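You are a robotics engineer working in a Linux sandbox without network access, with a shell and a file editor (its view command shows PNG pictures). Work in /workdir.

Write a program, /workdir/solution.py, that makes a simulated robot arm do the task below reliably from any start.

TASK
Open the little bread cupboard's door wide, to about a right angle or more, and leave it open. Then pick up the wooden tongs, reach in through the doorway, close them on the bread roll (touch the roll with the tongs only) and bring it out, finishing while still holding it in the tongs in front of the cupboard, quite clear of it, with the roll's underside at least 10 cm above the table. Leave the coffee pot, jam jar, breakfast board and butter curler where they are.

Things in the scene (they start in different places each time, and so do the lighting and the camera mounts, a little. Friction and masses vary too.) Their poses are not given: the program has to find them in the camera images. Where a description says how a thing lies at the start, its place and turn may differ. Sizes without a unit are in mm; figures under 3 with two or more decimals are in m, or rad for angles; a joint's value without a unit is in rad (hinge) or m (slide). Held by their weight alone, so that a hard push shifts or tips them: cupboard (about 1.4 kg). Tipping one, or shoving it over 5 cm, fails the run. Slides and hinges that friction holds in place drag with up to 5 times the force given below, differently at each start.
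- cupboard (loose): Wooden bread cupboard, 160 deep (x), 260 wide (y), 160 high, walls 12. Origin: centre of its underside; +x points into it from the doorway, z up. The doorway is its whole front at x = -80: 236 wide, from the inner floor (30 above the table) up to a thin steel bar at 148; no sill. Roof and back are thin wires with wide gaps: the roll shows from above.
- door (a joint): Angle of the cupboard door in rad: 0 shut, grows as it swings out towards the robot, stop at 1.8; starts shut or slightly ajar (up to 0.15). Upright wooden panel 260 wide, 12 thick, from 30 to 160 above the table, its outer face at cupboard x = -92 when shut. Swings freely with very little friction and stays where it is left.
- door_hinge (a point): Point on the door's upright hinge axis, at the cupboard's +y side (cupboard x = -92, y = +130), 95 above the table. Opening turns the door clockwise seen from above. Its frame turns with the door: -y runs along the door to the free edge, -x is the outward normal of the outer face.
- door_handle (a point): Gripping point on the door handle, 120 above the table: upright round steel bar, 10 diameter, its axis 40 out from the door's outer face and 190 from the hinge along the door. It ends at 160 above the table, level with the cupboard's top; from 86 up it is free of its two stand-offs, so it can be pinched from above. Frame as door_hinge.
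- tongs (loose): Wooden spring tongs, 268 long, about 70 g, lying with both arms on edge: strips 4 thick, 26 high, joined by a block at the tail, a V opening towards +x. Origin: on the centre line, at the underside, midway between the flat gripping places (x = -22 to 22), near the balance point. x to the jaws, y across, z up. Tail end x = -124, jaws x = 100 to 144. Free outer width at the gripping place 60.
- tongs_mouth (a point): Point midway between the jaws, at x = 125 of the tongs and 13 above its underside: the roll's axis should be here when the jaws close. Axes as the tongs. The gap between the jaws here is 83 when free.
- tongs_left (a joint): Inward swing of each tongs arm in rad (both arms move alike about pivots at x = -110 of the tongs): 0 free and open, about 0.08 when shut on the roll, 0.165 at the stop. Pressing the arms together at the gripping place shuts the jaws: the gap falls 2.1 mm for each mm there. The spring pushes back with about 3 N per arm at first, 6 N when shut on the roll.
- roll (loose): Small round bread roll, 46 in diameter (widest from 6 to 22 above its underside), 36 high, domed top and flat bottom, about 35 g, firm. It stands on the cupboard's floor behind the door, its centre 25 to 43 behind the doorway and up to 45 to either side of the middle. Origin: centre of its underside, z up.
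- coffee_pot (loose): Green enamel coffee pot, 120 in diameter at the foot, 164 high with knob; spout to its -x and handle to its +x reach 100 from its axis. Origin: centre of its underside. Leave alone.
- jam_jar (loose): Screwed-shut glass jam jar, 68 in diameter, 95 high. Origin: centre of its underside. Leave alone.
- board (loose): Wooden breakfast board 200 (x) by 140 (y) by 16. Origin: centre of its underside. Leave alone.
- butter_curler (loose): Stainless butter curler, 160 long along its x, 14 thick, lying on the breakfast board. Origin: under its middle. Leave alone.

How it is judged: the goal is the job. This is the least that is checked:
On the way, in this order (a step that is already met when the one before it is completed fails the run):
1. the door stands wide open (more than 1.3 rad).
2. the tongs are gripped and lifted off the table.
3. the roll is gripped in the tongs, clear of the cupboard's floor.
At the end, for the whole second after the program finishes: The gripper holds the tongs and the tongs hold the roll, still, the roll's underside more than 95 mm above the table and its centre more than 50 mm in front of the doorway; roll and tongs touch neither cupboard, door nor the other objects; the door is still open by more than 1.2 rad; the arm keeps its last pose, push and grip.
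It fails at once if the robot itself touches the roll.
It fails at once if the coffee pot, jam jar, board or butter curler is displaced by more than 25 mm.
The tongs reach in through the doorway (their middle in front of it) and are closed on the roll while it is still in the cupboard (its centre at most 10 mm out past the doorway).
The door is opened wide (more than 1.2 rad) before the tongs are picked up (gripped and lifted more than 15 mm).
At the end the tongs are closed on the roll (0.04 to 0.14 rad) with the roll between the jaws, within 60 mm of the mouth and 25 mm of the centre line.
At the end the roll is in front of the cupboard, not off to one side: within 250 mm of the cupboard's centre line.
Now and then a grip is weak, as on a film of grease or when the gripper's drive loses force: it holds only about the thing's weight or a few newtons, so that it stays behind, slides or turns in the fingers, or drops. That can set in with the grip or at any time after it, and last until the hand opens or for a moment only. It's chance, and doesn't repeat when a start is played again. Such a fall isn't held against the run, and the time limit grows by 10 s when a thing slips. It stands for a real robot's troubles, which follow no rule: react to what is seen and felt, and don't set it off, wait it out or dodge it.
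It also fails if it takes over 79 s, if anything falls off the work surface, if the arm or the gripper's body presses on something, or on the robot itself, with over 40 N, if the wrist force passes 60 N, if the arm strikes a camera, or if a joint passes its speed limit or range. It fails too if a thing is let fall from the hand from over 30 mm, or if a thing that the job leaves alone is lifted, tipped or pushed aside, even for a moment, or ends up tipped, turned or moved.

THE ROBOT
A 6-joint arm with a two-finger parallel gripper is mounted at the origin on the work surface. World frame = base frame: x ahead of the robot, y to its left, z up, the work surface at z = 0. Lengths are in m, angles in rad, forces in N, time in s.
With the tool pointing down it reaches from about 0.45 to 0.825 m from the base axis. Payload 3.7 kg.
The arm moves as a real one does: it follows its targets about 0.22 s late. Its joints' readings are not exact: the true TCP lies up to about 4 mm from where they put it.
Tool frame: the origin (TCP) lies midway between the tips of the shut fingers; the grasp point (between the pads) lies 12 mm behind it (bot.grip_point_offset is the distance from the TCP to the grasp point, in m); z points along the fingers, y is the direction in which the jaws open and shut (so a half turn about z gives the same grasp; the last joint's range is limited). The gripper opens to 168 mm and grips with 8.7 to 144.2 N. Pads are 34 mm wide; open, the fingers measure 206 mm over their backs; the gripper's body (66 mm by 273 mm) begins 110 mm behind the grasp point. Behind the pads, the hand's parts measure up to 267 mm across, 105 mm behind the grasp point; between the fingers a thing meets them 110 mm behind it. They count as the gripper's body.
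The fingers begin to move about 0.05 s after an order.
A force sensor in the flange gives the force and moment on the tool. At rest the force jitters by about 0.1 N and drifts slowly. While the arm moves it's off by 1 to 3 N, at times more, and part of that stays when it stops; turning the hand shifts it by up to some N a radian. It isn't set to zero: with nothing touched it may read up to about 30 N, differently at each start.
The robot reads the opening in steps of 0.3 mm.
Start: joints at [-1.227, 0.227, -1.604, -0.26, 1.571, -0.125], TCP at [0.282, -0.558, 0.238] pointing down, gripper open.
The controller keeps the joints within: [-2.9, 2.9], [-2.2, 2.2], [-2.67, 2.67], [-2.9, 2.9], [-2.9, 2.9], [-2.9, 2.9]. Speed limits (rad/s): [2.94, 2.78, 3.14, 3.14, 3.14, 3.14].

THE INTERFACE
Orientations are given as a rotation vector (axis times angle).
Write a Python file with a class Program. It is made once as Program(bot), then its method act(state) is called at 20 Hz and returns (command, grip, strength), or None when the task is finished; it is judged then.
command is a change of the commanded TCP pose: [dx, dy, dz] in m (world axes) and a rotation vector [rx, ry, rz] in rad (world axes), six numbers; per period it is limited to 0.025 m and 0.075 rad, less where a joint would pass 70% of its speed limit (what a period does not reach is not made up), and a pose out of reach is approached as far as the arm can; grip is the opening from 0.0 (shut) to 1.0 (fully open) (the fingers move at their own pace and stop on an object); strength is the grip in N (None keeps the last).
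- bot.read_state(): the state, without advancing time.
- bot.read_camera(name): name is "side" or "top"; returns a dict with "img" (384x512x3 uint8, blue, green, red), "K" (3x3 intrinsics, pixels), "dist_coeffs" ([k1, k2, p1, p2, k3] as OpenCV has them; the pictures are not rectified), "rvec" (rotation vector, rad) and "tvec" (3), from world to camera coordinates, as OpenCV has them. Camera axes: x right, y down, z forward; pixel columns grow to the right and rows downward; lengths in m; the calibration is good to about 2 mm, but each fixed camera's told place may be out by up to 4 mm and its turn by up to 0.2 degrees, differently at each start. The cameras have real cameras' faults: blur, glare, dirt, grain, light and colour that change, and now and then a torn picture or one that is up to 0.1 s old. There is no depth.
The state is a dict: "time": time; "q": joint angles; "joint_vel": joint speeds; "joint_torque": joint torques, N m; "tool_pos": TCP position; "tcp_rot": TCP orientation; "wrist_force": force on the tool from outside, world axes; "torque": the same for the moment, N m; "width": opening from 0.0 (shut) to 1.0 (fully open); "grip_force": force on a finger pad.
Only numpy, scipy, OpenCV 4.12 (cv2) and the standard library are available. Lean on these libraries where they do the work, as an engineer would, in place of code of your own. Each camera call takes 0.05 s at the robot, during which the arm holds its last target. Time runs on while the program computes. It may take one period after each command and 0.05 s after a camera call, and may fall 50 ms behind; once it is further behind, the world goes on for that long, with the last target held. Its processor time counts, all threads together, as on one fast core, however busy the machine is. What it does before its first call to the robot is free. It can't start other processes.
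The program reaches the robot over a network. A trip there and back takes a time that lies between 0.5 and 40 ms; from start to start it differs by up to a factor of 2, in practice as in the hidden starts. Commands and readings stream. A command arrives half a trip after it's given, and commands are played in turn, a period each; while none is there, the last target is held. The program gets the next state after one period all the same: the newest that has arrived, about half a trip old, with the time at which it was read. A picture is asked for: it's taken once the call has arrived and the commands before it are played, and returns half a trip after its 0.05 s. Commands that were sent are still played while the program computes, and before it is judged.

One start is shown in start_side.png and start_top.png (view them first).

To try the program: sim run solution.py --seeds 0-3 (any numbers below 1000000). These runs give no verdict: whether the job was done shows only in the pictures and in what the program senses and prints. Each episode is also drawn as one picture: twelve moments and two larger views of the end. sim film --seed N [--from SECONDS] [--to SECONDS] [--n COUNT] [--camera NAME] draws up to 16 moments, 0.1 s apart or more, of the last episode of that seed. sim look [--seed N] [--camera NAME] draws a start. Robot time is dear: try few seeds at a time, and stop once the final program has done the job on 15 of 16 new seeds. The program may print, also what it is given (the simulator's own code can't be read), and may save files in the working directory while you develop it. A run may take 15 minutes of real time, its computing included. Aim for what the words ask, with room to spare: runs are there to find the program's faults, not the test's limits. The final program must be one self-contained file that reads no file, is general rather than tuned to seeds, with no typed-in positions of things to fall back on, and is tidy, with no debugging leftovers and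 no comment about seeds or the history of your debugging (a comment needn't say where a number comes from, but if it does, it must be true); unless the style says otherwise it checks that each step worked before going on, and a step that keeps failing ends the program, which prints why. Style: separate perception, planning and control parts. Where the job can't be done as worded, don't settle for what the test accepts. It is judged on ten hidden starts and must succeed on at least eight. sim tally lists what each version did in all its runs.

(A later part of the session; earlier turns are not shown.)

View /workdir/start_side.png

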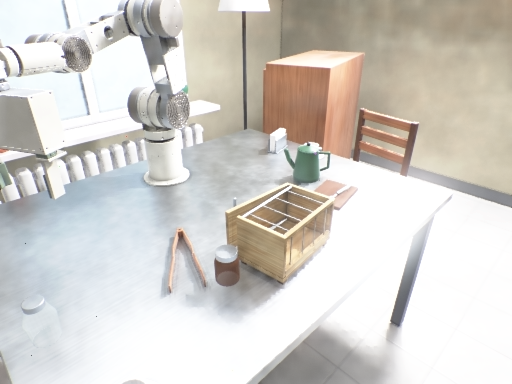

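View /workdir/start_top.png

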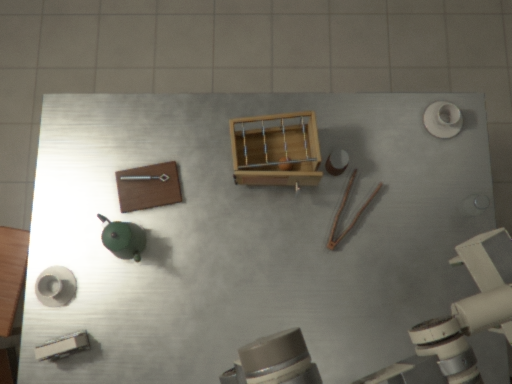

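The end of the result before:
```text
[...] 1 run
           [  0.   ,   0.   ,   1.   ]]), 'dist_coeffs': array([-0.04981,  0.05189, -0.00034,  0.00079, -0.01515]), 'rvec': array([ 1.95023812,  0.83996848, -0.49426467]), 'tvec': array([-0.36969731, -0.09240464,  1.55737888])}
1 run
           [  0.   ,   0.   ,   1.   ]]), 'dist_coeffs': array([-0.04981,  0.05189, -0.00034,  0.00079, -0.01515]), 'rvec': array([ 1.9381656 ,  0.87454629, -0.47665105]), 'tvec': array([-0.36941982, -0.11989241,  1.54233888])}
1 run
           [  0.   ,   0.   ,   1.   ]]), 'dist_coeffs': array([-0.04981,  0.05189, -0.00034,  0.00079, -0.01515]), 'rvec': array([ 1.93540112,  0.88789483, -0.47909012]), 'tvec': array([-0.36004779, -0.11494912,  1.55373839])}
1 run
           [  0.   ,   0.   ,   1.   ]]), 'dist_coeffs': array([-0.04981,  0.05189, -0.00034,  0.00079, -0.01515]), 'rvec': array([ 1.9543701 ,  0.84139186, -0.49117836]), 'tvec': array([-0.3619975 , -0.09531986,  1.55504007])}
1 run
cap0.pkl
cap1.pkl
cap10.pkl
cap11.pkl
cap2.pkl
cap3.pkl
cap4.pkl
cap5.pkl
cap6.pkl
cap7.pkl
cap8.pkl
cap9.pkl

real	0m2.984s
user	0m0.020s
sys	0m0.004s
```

```bash
cd /workdir; cat > ld.py <<'E'
import pickle,cv2,numpy as np
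def load(i): return pickle.load(open(f'data/cap{i}.pkl','rb'))
def grid(ims,n):
    ims=list(ims)
    while len(ims)%n: ims.append(np.zeros_like(ims[0]))
    return np.vstack([np.hstack(ims[i:i+n]) for i in range(0,len(ims),n)])
E
python3 -c "
from ld import *
D=[load(i) for i in range(12)]
cv2.imwrite('m.png',grid([d['top'][0]['img'] for d in D],3))
cv2.imwrite('m2.png',grid([cv2.resize(np.median([f['img'] for f in d['top']],0).astype('u1')[85:215,200:370],None,fx=3,fy=3,interpolation=cv2.INTER_CUBIC) for d in D],3))
for c in ('top','side'):
  for d in D[:4]:
    f=d[c][0];R=cv2.Rodrigues(f['rvec'])[0];print(c,-R.T@f['tvec'], [round(float(g['img'].mean()),1) for g in d[c]])
"
```

View /workdir/m.png

View /workdir/m2.png

```text
top [ 0.27076729 -0.00573667  1.51722231] [109.0, 109.0, 109.1, 109.0, 109.0]
top [0.25573482 0.00408091 1.5398697 ] [99.3, 99.3, 99.3, 99.3, 99.3]
top [0.26541093 0.02199268 1.5429446 ] [92.8, 92.6, 92.2, 92.3, 92.5]
top [0.27867337 0.00506992 1.54427685] [102.5, 102.5, 102.5, 102.5, 102.5]
side [ 1.25988333 -0.69347041  0.6467926 ] [74.3, 75.0, 78.4, 73.3, 74.3]
side [ 1.25939423 -0.6789336   0.6609706 ] [192.0, 191.8, 193.6, 185.6, 194.0]
side [ 1.25511437 -0.67623446  0.68237351] [123.3, 123.1, 123.2, 123.3, 123.2]
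side [ 1.23947442 -0.6715333   0.64654478] [114.1, 120.0, 119.3, 119.2, 119.4]
```

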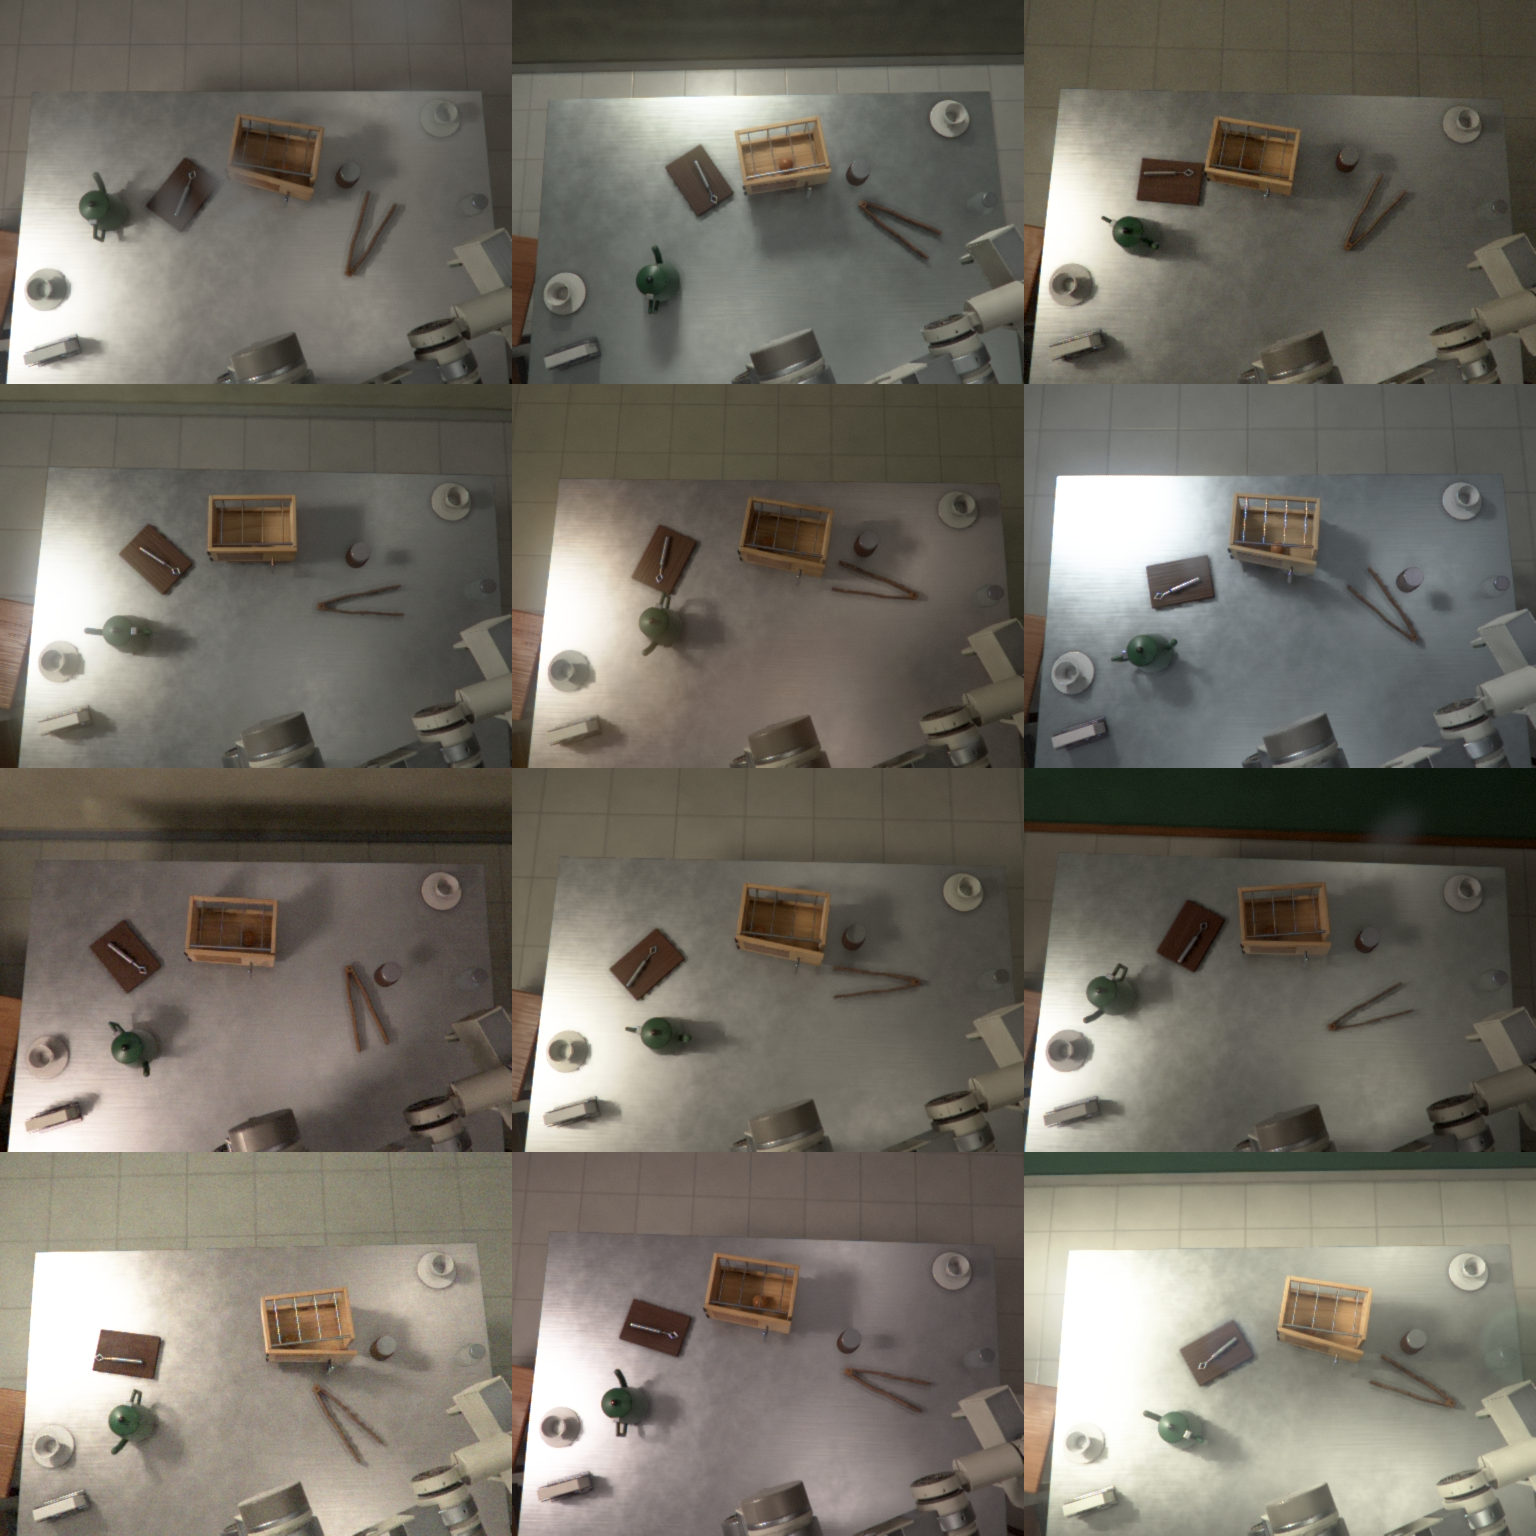

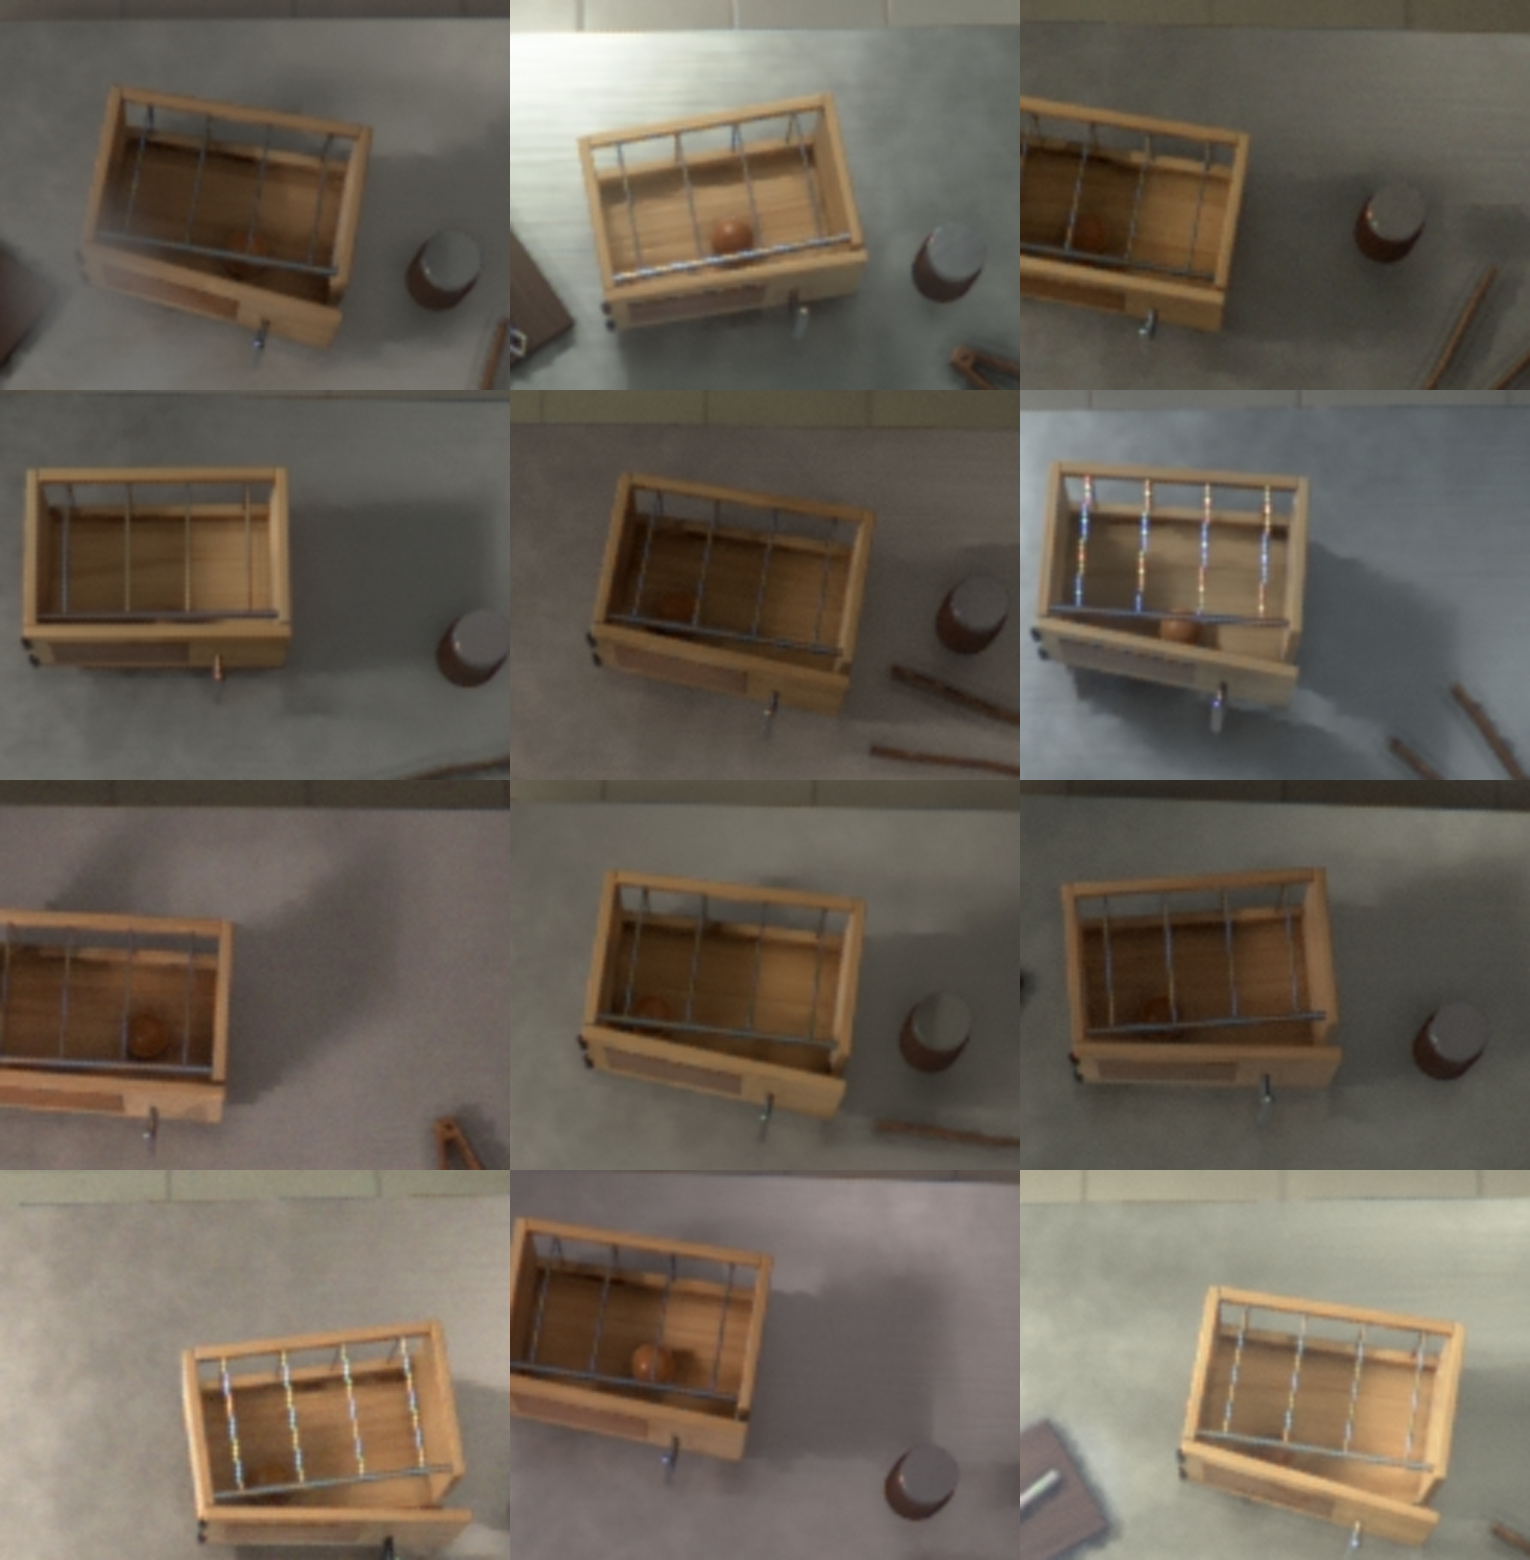

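```bash
cd /workdir; cat > probe.py <<'E'
import pickle, numpy as np
from scipy.spatial.transform import Rotation as Ro
def R(yaw,pitch=0): return Ro.from_euler('z',yaw)*Ro.from_euler('y',pitch)*Ro.from_euler('x',np.pi)
class Program:
    def __init__(s, bot):
        s.bot=bot; s.g=None; s.log=[]; s.pics=[]
    def go(s,p,r,w,pic=True):
        p=np.array(p);p0=s.p;r0=s.r;dr=(r*r0.inv()).as_rotvec()
        n=int(max(np.linalg.norm(p-p0)/0.012,np.linalg.norm(dr)/0.035,8))
        for i in range(1,n+1):
            u=(1-np.cos(np.pi*i/n))/2
            pn=p0+u*(p-p0); rn=Ro.from_rotvec(dr*u)*r0
            c=np.r_[pn-s.p,(rn*s.r.inv()).as_rotvec()]; s.p,s.r=pn,rn
            yield c,w,20
        for i in range(12): yield np.zeros(6),w,20
        st=s.st
        print(round(st['time'],2),p,st['tool_pos'].round(4),st['q'].round(3),st['wrist_force'].round(2),st['width'])
        if pic: s.pics.append((st,s.bot.read_camera('top'),s.bot.read_camera('side')))
    def run(s):
        yield from s.go([.62,-.42,.25],R(-.8),1)
        yield from s.go([.62,-.42,.25],R(-.8),.45)
        yield from s.go([.62,-.42,.25],R(.77),.45)
        yield from s.go([.62,-.42,.25],R(-.8,.3),.06)
        yield from s.go([.5,-.15,.2],R(0,.2),.33)
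        yield from s.go([.47,0,.12],R(0,.2),.33)
        yield from s.go([.40,0,.16],R(0,0),.33)
        pickle.dump((s.log,s.pics),open('/workdir/data/probe.pkl','wb'))
    def act(s, st):
        s.st=st
        if s.g is None:
            s.p=st['tool_pos'].copy(); s.r=Ro.from_rotvec(st['tcp_rot']); s.g=s.run()
        s.log.append((st,s.p,s.r.as_rotvec()))
        return next(s.g,None)
E
sim run probe.py --seeds 0
python3 -c "
from ld import *
log,pics=pickle.load(open('data/probe.pkl','rb'))
cv2.imwrite('m.png',grid([p[k]['img'] for k in (2,1) for p in pics],4))
cv2.imwrite('m3.png',grid([cv2.resize((255*(p[2]['img'][0:280,60:280]/255)**.6).astype('u1'),None,fx=2.3,fy=2.3,interpolation=cv2.INTER_CUBIC) for p in pics[:6]],3))
D=[load(i) for i in range(12)]
def w(d,c):
  im=np.median([f['img'] for f in d[c]],0).astype('f4')
  L=np.log(cv2.GaussianBlur(im,(0,0),.6)+6); v=L[...,2]-L[...,0]; v-=np.median(v[100:330,100:400])
  return np.clip(v*250+40,0,255).astype('u1')
cv2.imwrite('m2.png',grid([np.hstack([w(d,'top')[80:300,170:450],w(d,'side')[130:350,70:370]]) for d in D],3))
"
```

View /workdir/m.png

View /workdir/m2.png

View /workdir/m3.png

```text
seed 0: ran (14.87 s)
  peaks (forces smoothed over 0.04 s; joint_speed as a share of its limit): {'wrist_N': 4.02, 'joint_speed': 0.68}
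  printed:
    2.1 [ 0.62 -0.42  0.25] [ 0.6195 -0.4207  0.251 ] [-0.701  0.601 -1.036 -0.068  1.571  0.1  ] [  2.55  11.65 -19.7 ] 0.9991310558266873
    3.2 [ 0.62 -0.42  0.25] [ 0.6201 -0.4202  0.2505] [-0.7    0.602 -1.036 -0.068  1.571  0.1  ] [  2.37  11.62 -19.61] 0.44969646470658253
    6.1 [ 0.62 -0.42  0.25] [ 0.6202 -0.42    0.2505] [-0.7    0.603 -1.034 -0.066  1.572 -1.47 ] [ -6.46   0.37 -19.16] 0.44969646470658253
    9.06 [ 0.62 -0.42  0.25] [ 0.6058 -0.4103  0.2414] [-0.711  1.106  0.     0.74   1.591  0.07 ] [  2.69  11.27 -16.59] 0.059492917509820255
    10.96 [ 0.5  -0.15  0.2 ] [ 0.4886 -0.1467  0.1926] [-0.403  0.068 -1.83  -0.163  1.502 -0.395] [ -4.1    7.47 -17.46] 0.33071062968694204
    12.36 [0.47 0.   0.12] [0.4589 0.0029 0.1134] [-0.147  0.034 -2.13  -0.418  1.545 -0.143] [ -4.42   7.57 -17.36] 0.33071062968694204
    13.46 [0.4  0.   0.16] [0.3884 0.0042 0.1516] [-0.195 -0.446 -2.498 -0.499  1.575 -0.195] [ -4.8    7.73 -18.93] 0.33071062968694204
seed 0 drawn, picture: /workdir/pics/film_13_0.png
1 run
```

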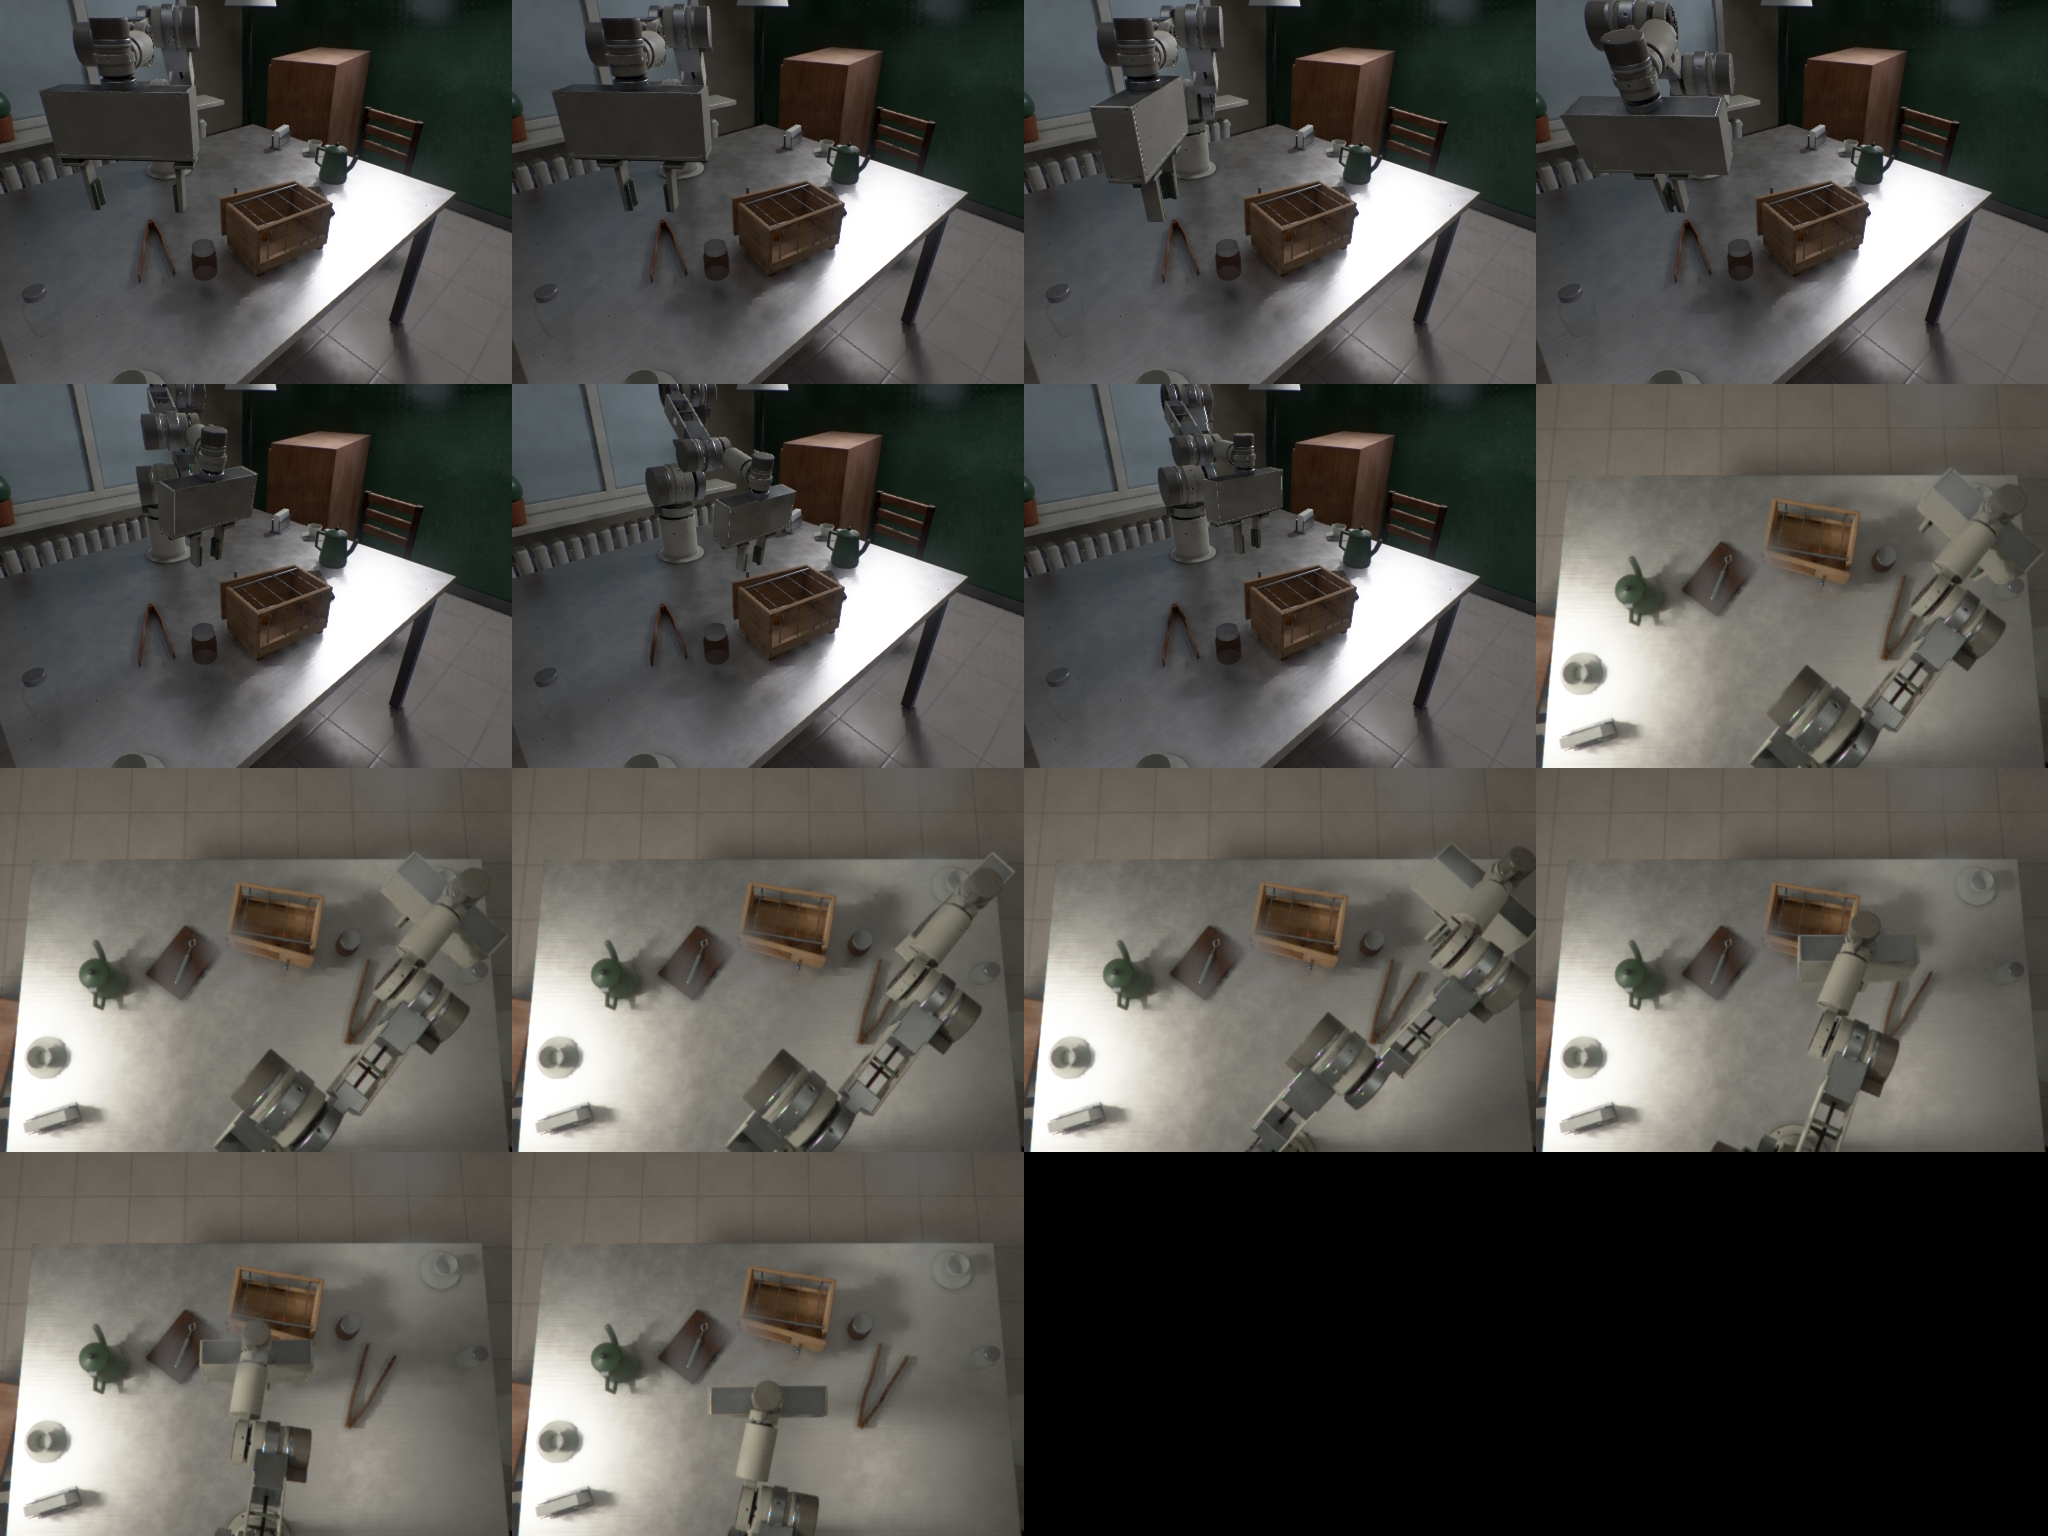

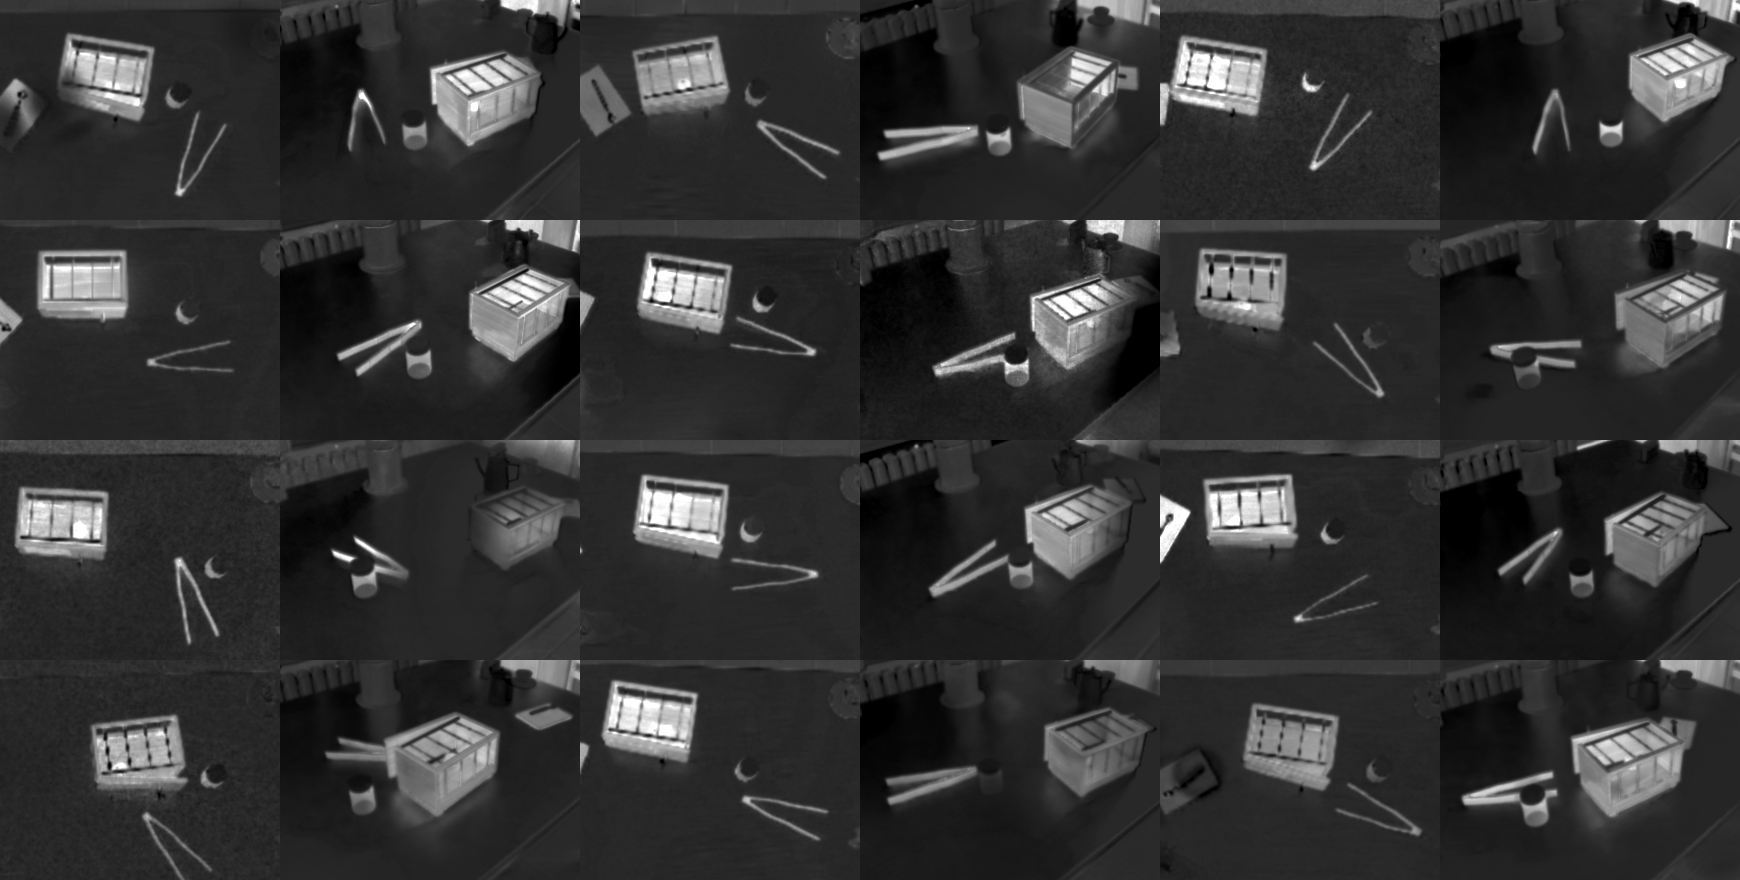

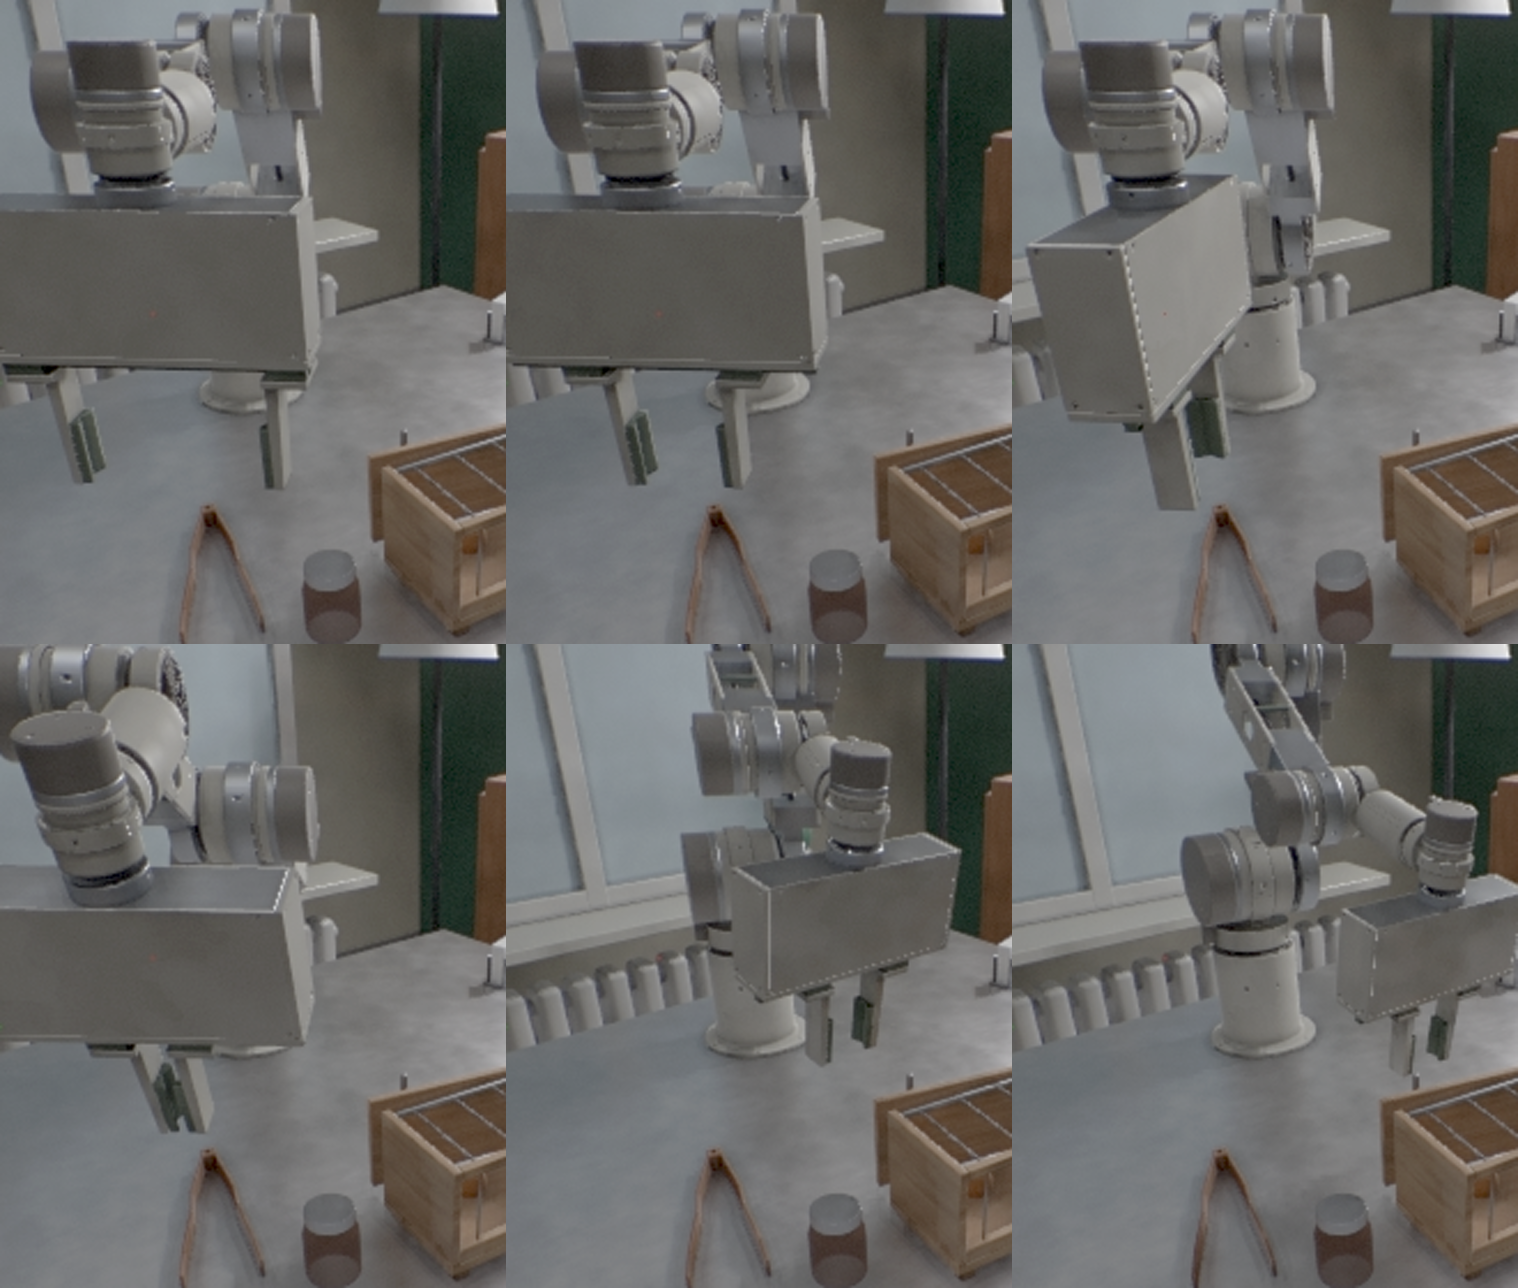

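```bash
cd /workdir; cat > fk.py <<'E'
from ld import *
from scipy.spatial.transform import Rotation as Ro
from scipy.optimize import least_squares
log,pics=pickle.load(open('data/probe.pkl','rb'))
Q=np.array([l[0]['q'] for l in log]);P=np.array([l[0]['tool_pos'] for l in log]);Rt=Ro.from_rotvec([l[0]['tcp_rot'] for l in log])
def E(a,v): return Ro.from_euler(a,v)
def fk(p,Q,s5):
    R1=E('z',Q[:,0]);R2=R1*E('y',Q[:,1]);R3=R2*E('y',-Q[:,2]);R4=R3*E('y',Q[:,3]);R5=R4*E('z',s5*(Q[:,4]-np.pi/2));R6=R5*E('y',np.pi/2)*E('z',Q[:,5]+np.pi)
    return np.array([0,0,p[0]])+R2.apply([0,0,p[1]])+R3.apply([0,0,p[2]])+R4.apply([0,p[3],p[4]])+R6.apply([0,0,p[5]]),R6
for s5 in (1,-1):
    r=least_squares(lambda p:(fk(p,Q,s5)[0]-P).ravel(),[.2,.4,.3,.08,.1,.3])
    print(r.x.round(4),np.abs(r.fun).max(),(fk(r.x,Q,s5)[1].inv()*Rt).magnitude().max())
for l in log[:50:3]: print(round(l[0]['time'],3),l[0]['tool_pos'].round(4),l[1].round(4),l[0]['wrist_force'].round(1))
print([ (round(l[0]['time'],2),round(l[0]['width'],3)) for l in log[40:64]])
E
python3 fk.py; python3 -c "
from ld import *
def c(i,cam,x,y,w,h,s):
  im=np.mean([f['img'] for f in load(i)[cam]],0)[y:y+h,x:x+w]
  im=(255*(im/np.percentile(im,99)).clip(0,1)**.8).astype('u1')
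  return cv2.resize(im,None,fx=s,fy=s,interpolation=cv2.INTER_CUBIC)
cv2.imwrite('m.png',grid([c(2,'side',130,195,120,110,5),c(1,'side',80,210,120,110,5),c(3,'top',300,170,120,110,5),c(1,'side',218,170,120,110,5),c(5,'side',238,170,120,110,5),c(2,'side',250,155,120,110,5)],3))"
```

View /workdir/m.png

```text
[0.3096 0.3346 0.3257 0.078  0.2302 0.3134] 2.8896884884943574e-11 1.3404104579675089e-15
[0.2807 0.333  0.3262 0.0711 0.2279 0.2831] 0.030445173415285853 0.13792469740063443
0.0 [ 0.2823 -0.5574  0.238 ] [ 0.2823 -0.5574  0.238 ] [  6.   11.3 -18.8]
0.15 [ 0.2824 -0.5574  0.2381] [ 0.2906 -0.554   0.2383] [  5.4  11.3 -19. ]
0.3 [ 0.2882 -0.5556  0.2392] [ 0.3146 -0.5443  0.2391] [  3.3  10.1 -18.5]
0.45 [ 0.3073 -0.548   0.24  ] [ 0.3519 -0.5291  0.2405] [  3.8  10.6 -18.6]
0.6 [ 0.3398 -0.535   0.2411] [ 0.399  -0.5099  0.2421] [  3.3  10.4 -19. ]
0.75 [ 0.3826 -0.518   0.2429] [ 0.4512 -0.4887  0.244 ] [  2.6  10.5 -18.4]
0.9 [ 0.4322 -0.4981  0.2449] [ 0.5033 -0.4675  0.2458] [  3.4  10.9 -19.2]
1.05 [ 0.4837 -0.477   0.2466] [ 0.5504 -0.4483  0.2475] [  3.9  11.5 -19.1]
1.2 [ 0.5321 -0.4568  0.2479] [ 0.5878 -0.4331  0.2489] [  4.7  12.5 -19.5]
1.35 [ 0.5727 -0.4395  0.2486] [ 0.6117 -0.4234  0.2497] [  3.6  12.1 -19.9]
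1.5 [ 0.6015 -0.4269  0.2487] [ 0.62 -0.42  0.25] [  4.1  12.9 -19.1]
1.65 [ 0.6158 -0.4204  0.2484] [ 0.62 -0.42  0.25] [  4.4  12.7 -19.4]
1.8 [ 0.6188 -0.4203  0.2503] [ 0.62 -0.42  0.25] [  2.5  11.3 -19.4]
1.95 [ 0.6194 -0.4208  0.2516] [ 0.62 -0.42  0.25] [  3.   11.8 -19.3]
2.1 [ 0.6195 -0.4207  0.251 ] [ 0.62 -0.42  0.25] [  2.5  11.7 -19.7]
2.35 [ 0.62   -0.4203  0.2506] [ 0.62 -0.42  0.25] [  2.4  11.7 -19.5]
2.5 [ 0.62   -0.4202  0.2506] [ 0.62 -0.42  0.25] [  2.3  11.7 -19.5]
[(2.0, 0.999), (2.05, 0.999), (2.1, 0.999), (2.25, 0.999), (2.3, 0.98), (2.35, 0.943), (2.4, 0.899), (2.45, 0.854), (2.5, 0.808), (2.55, 0.761), (2.6, 0.716), (2.65, 0.668), (2.7, 0.623), (2.75, 0.576), (2.8, 0.53), (2.85, 0.485), (2.9, 0.462), (2.95, 0.455), (3.0, 0.451), (3.05, 0.45), (3.1, 0.45), (3.15, 0.45), (3.2, 0.45), (3.35, 0.45)]
```

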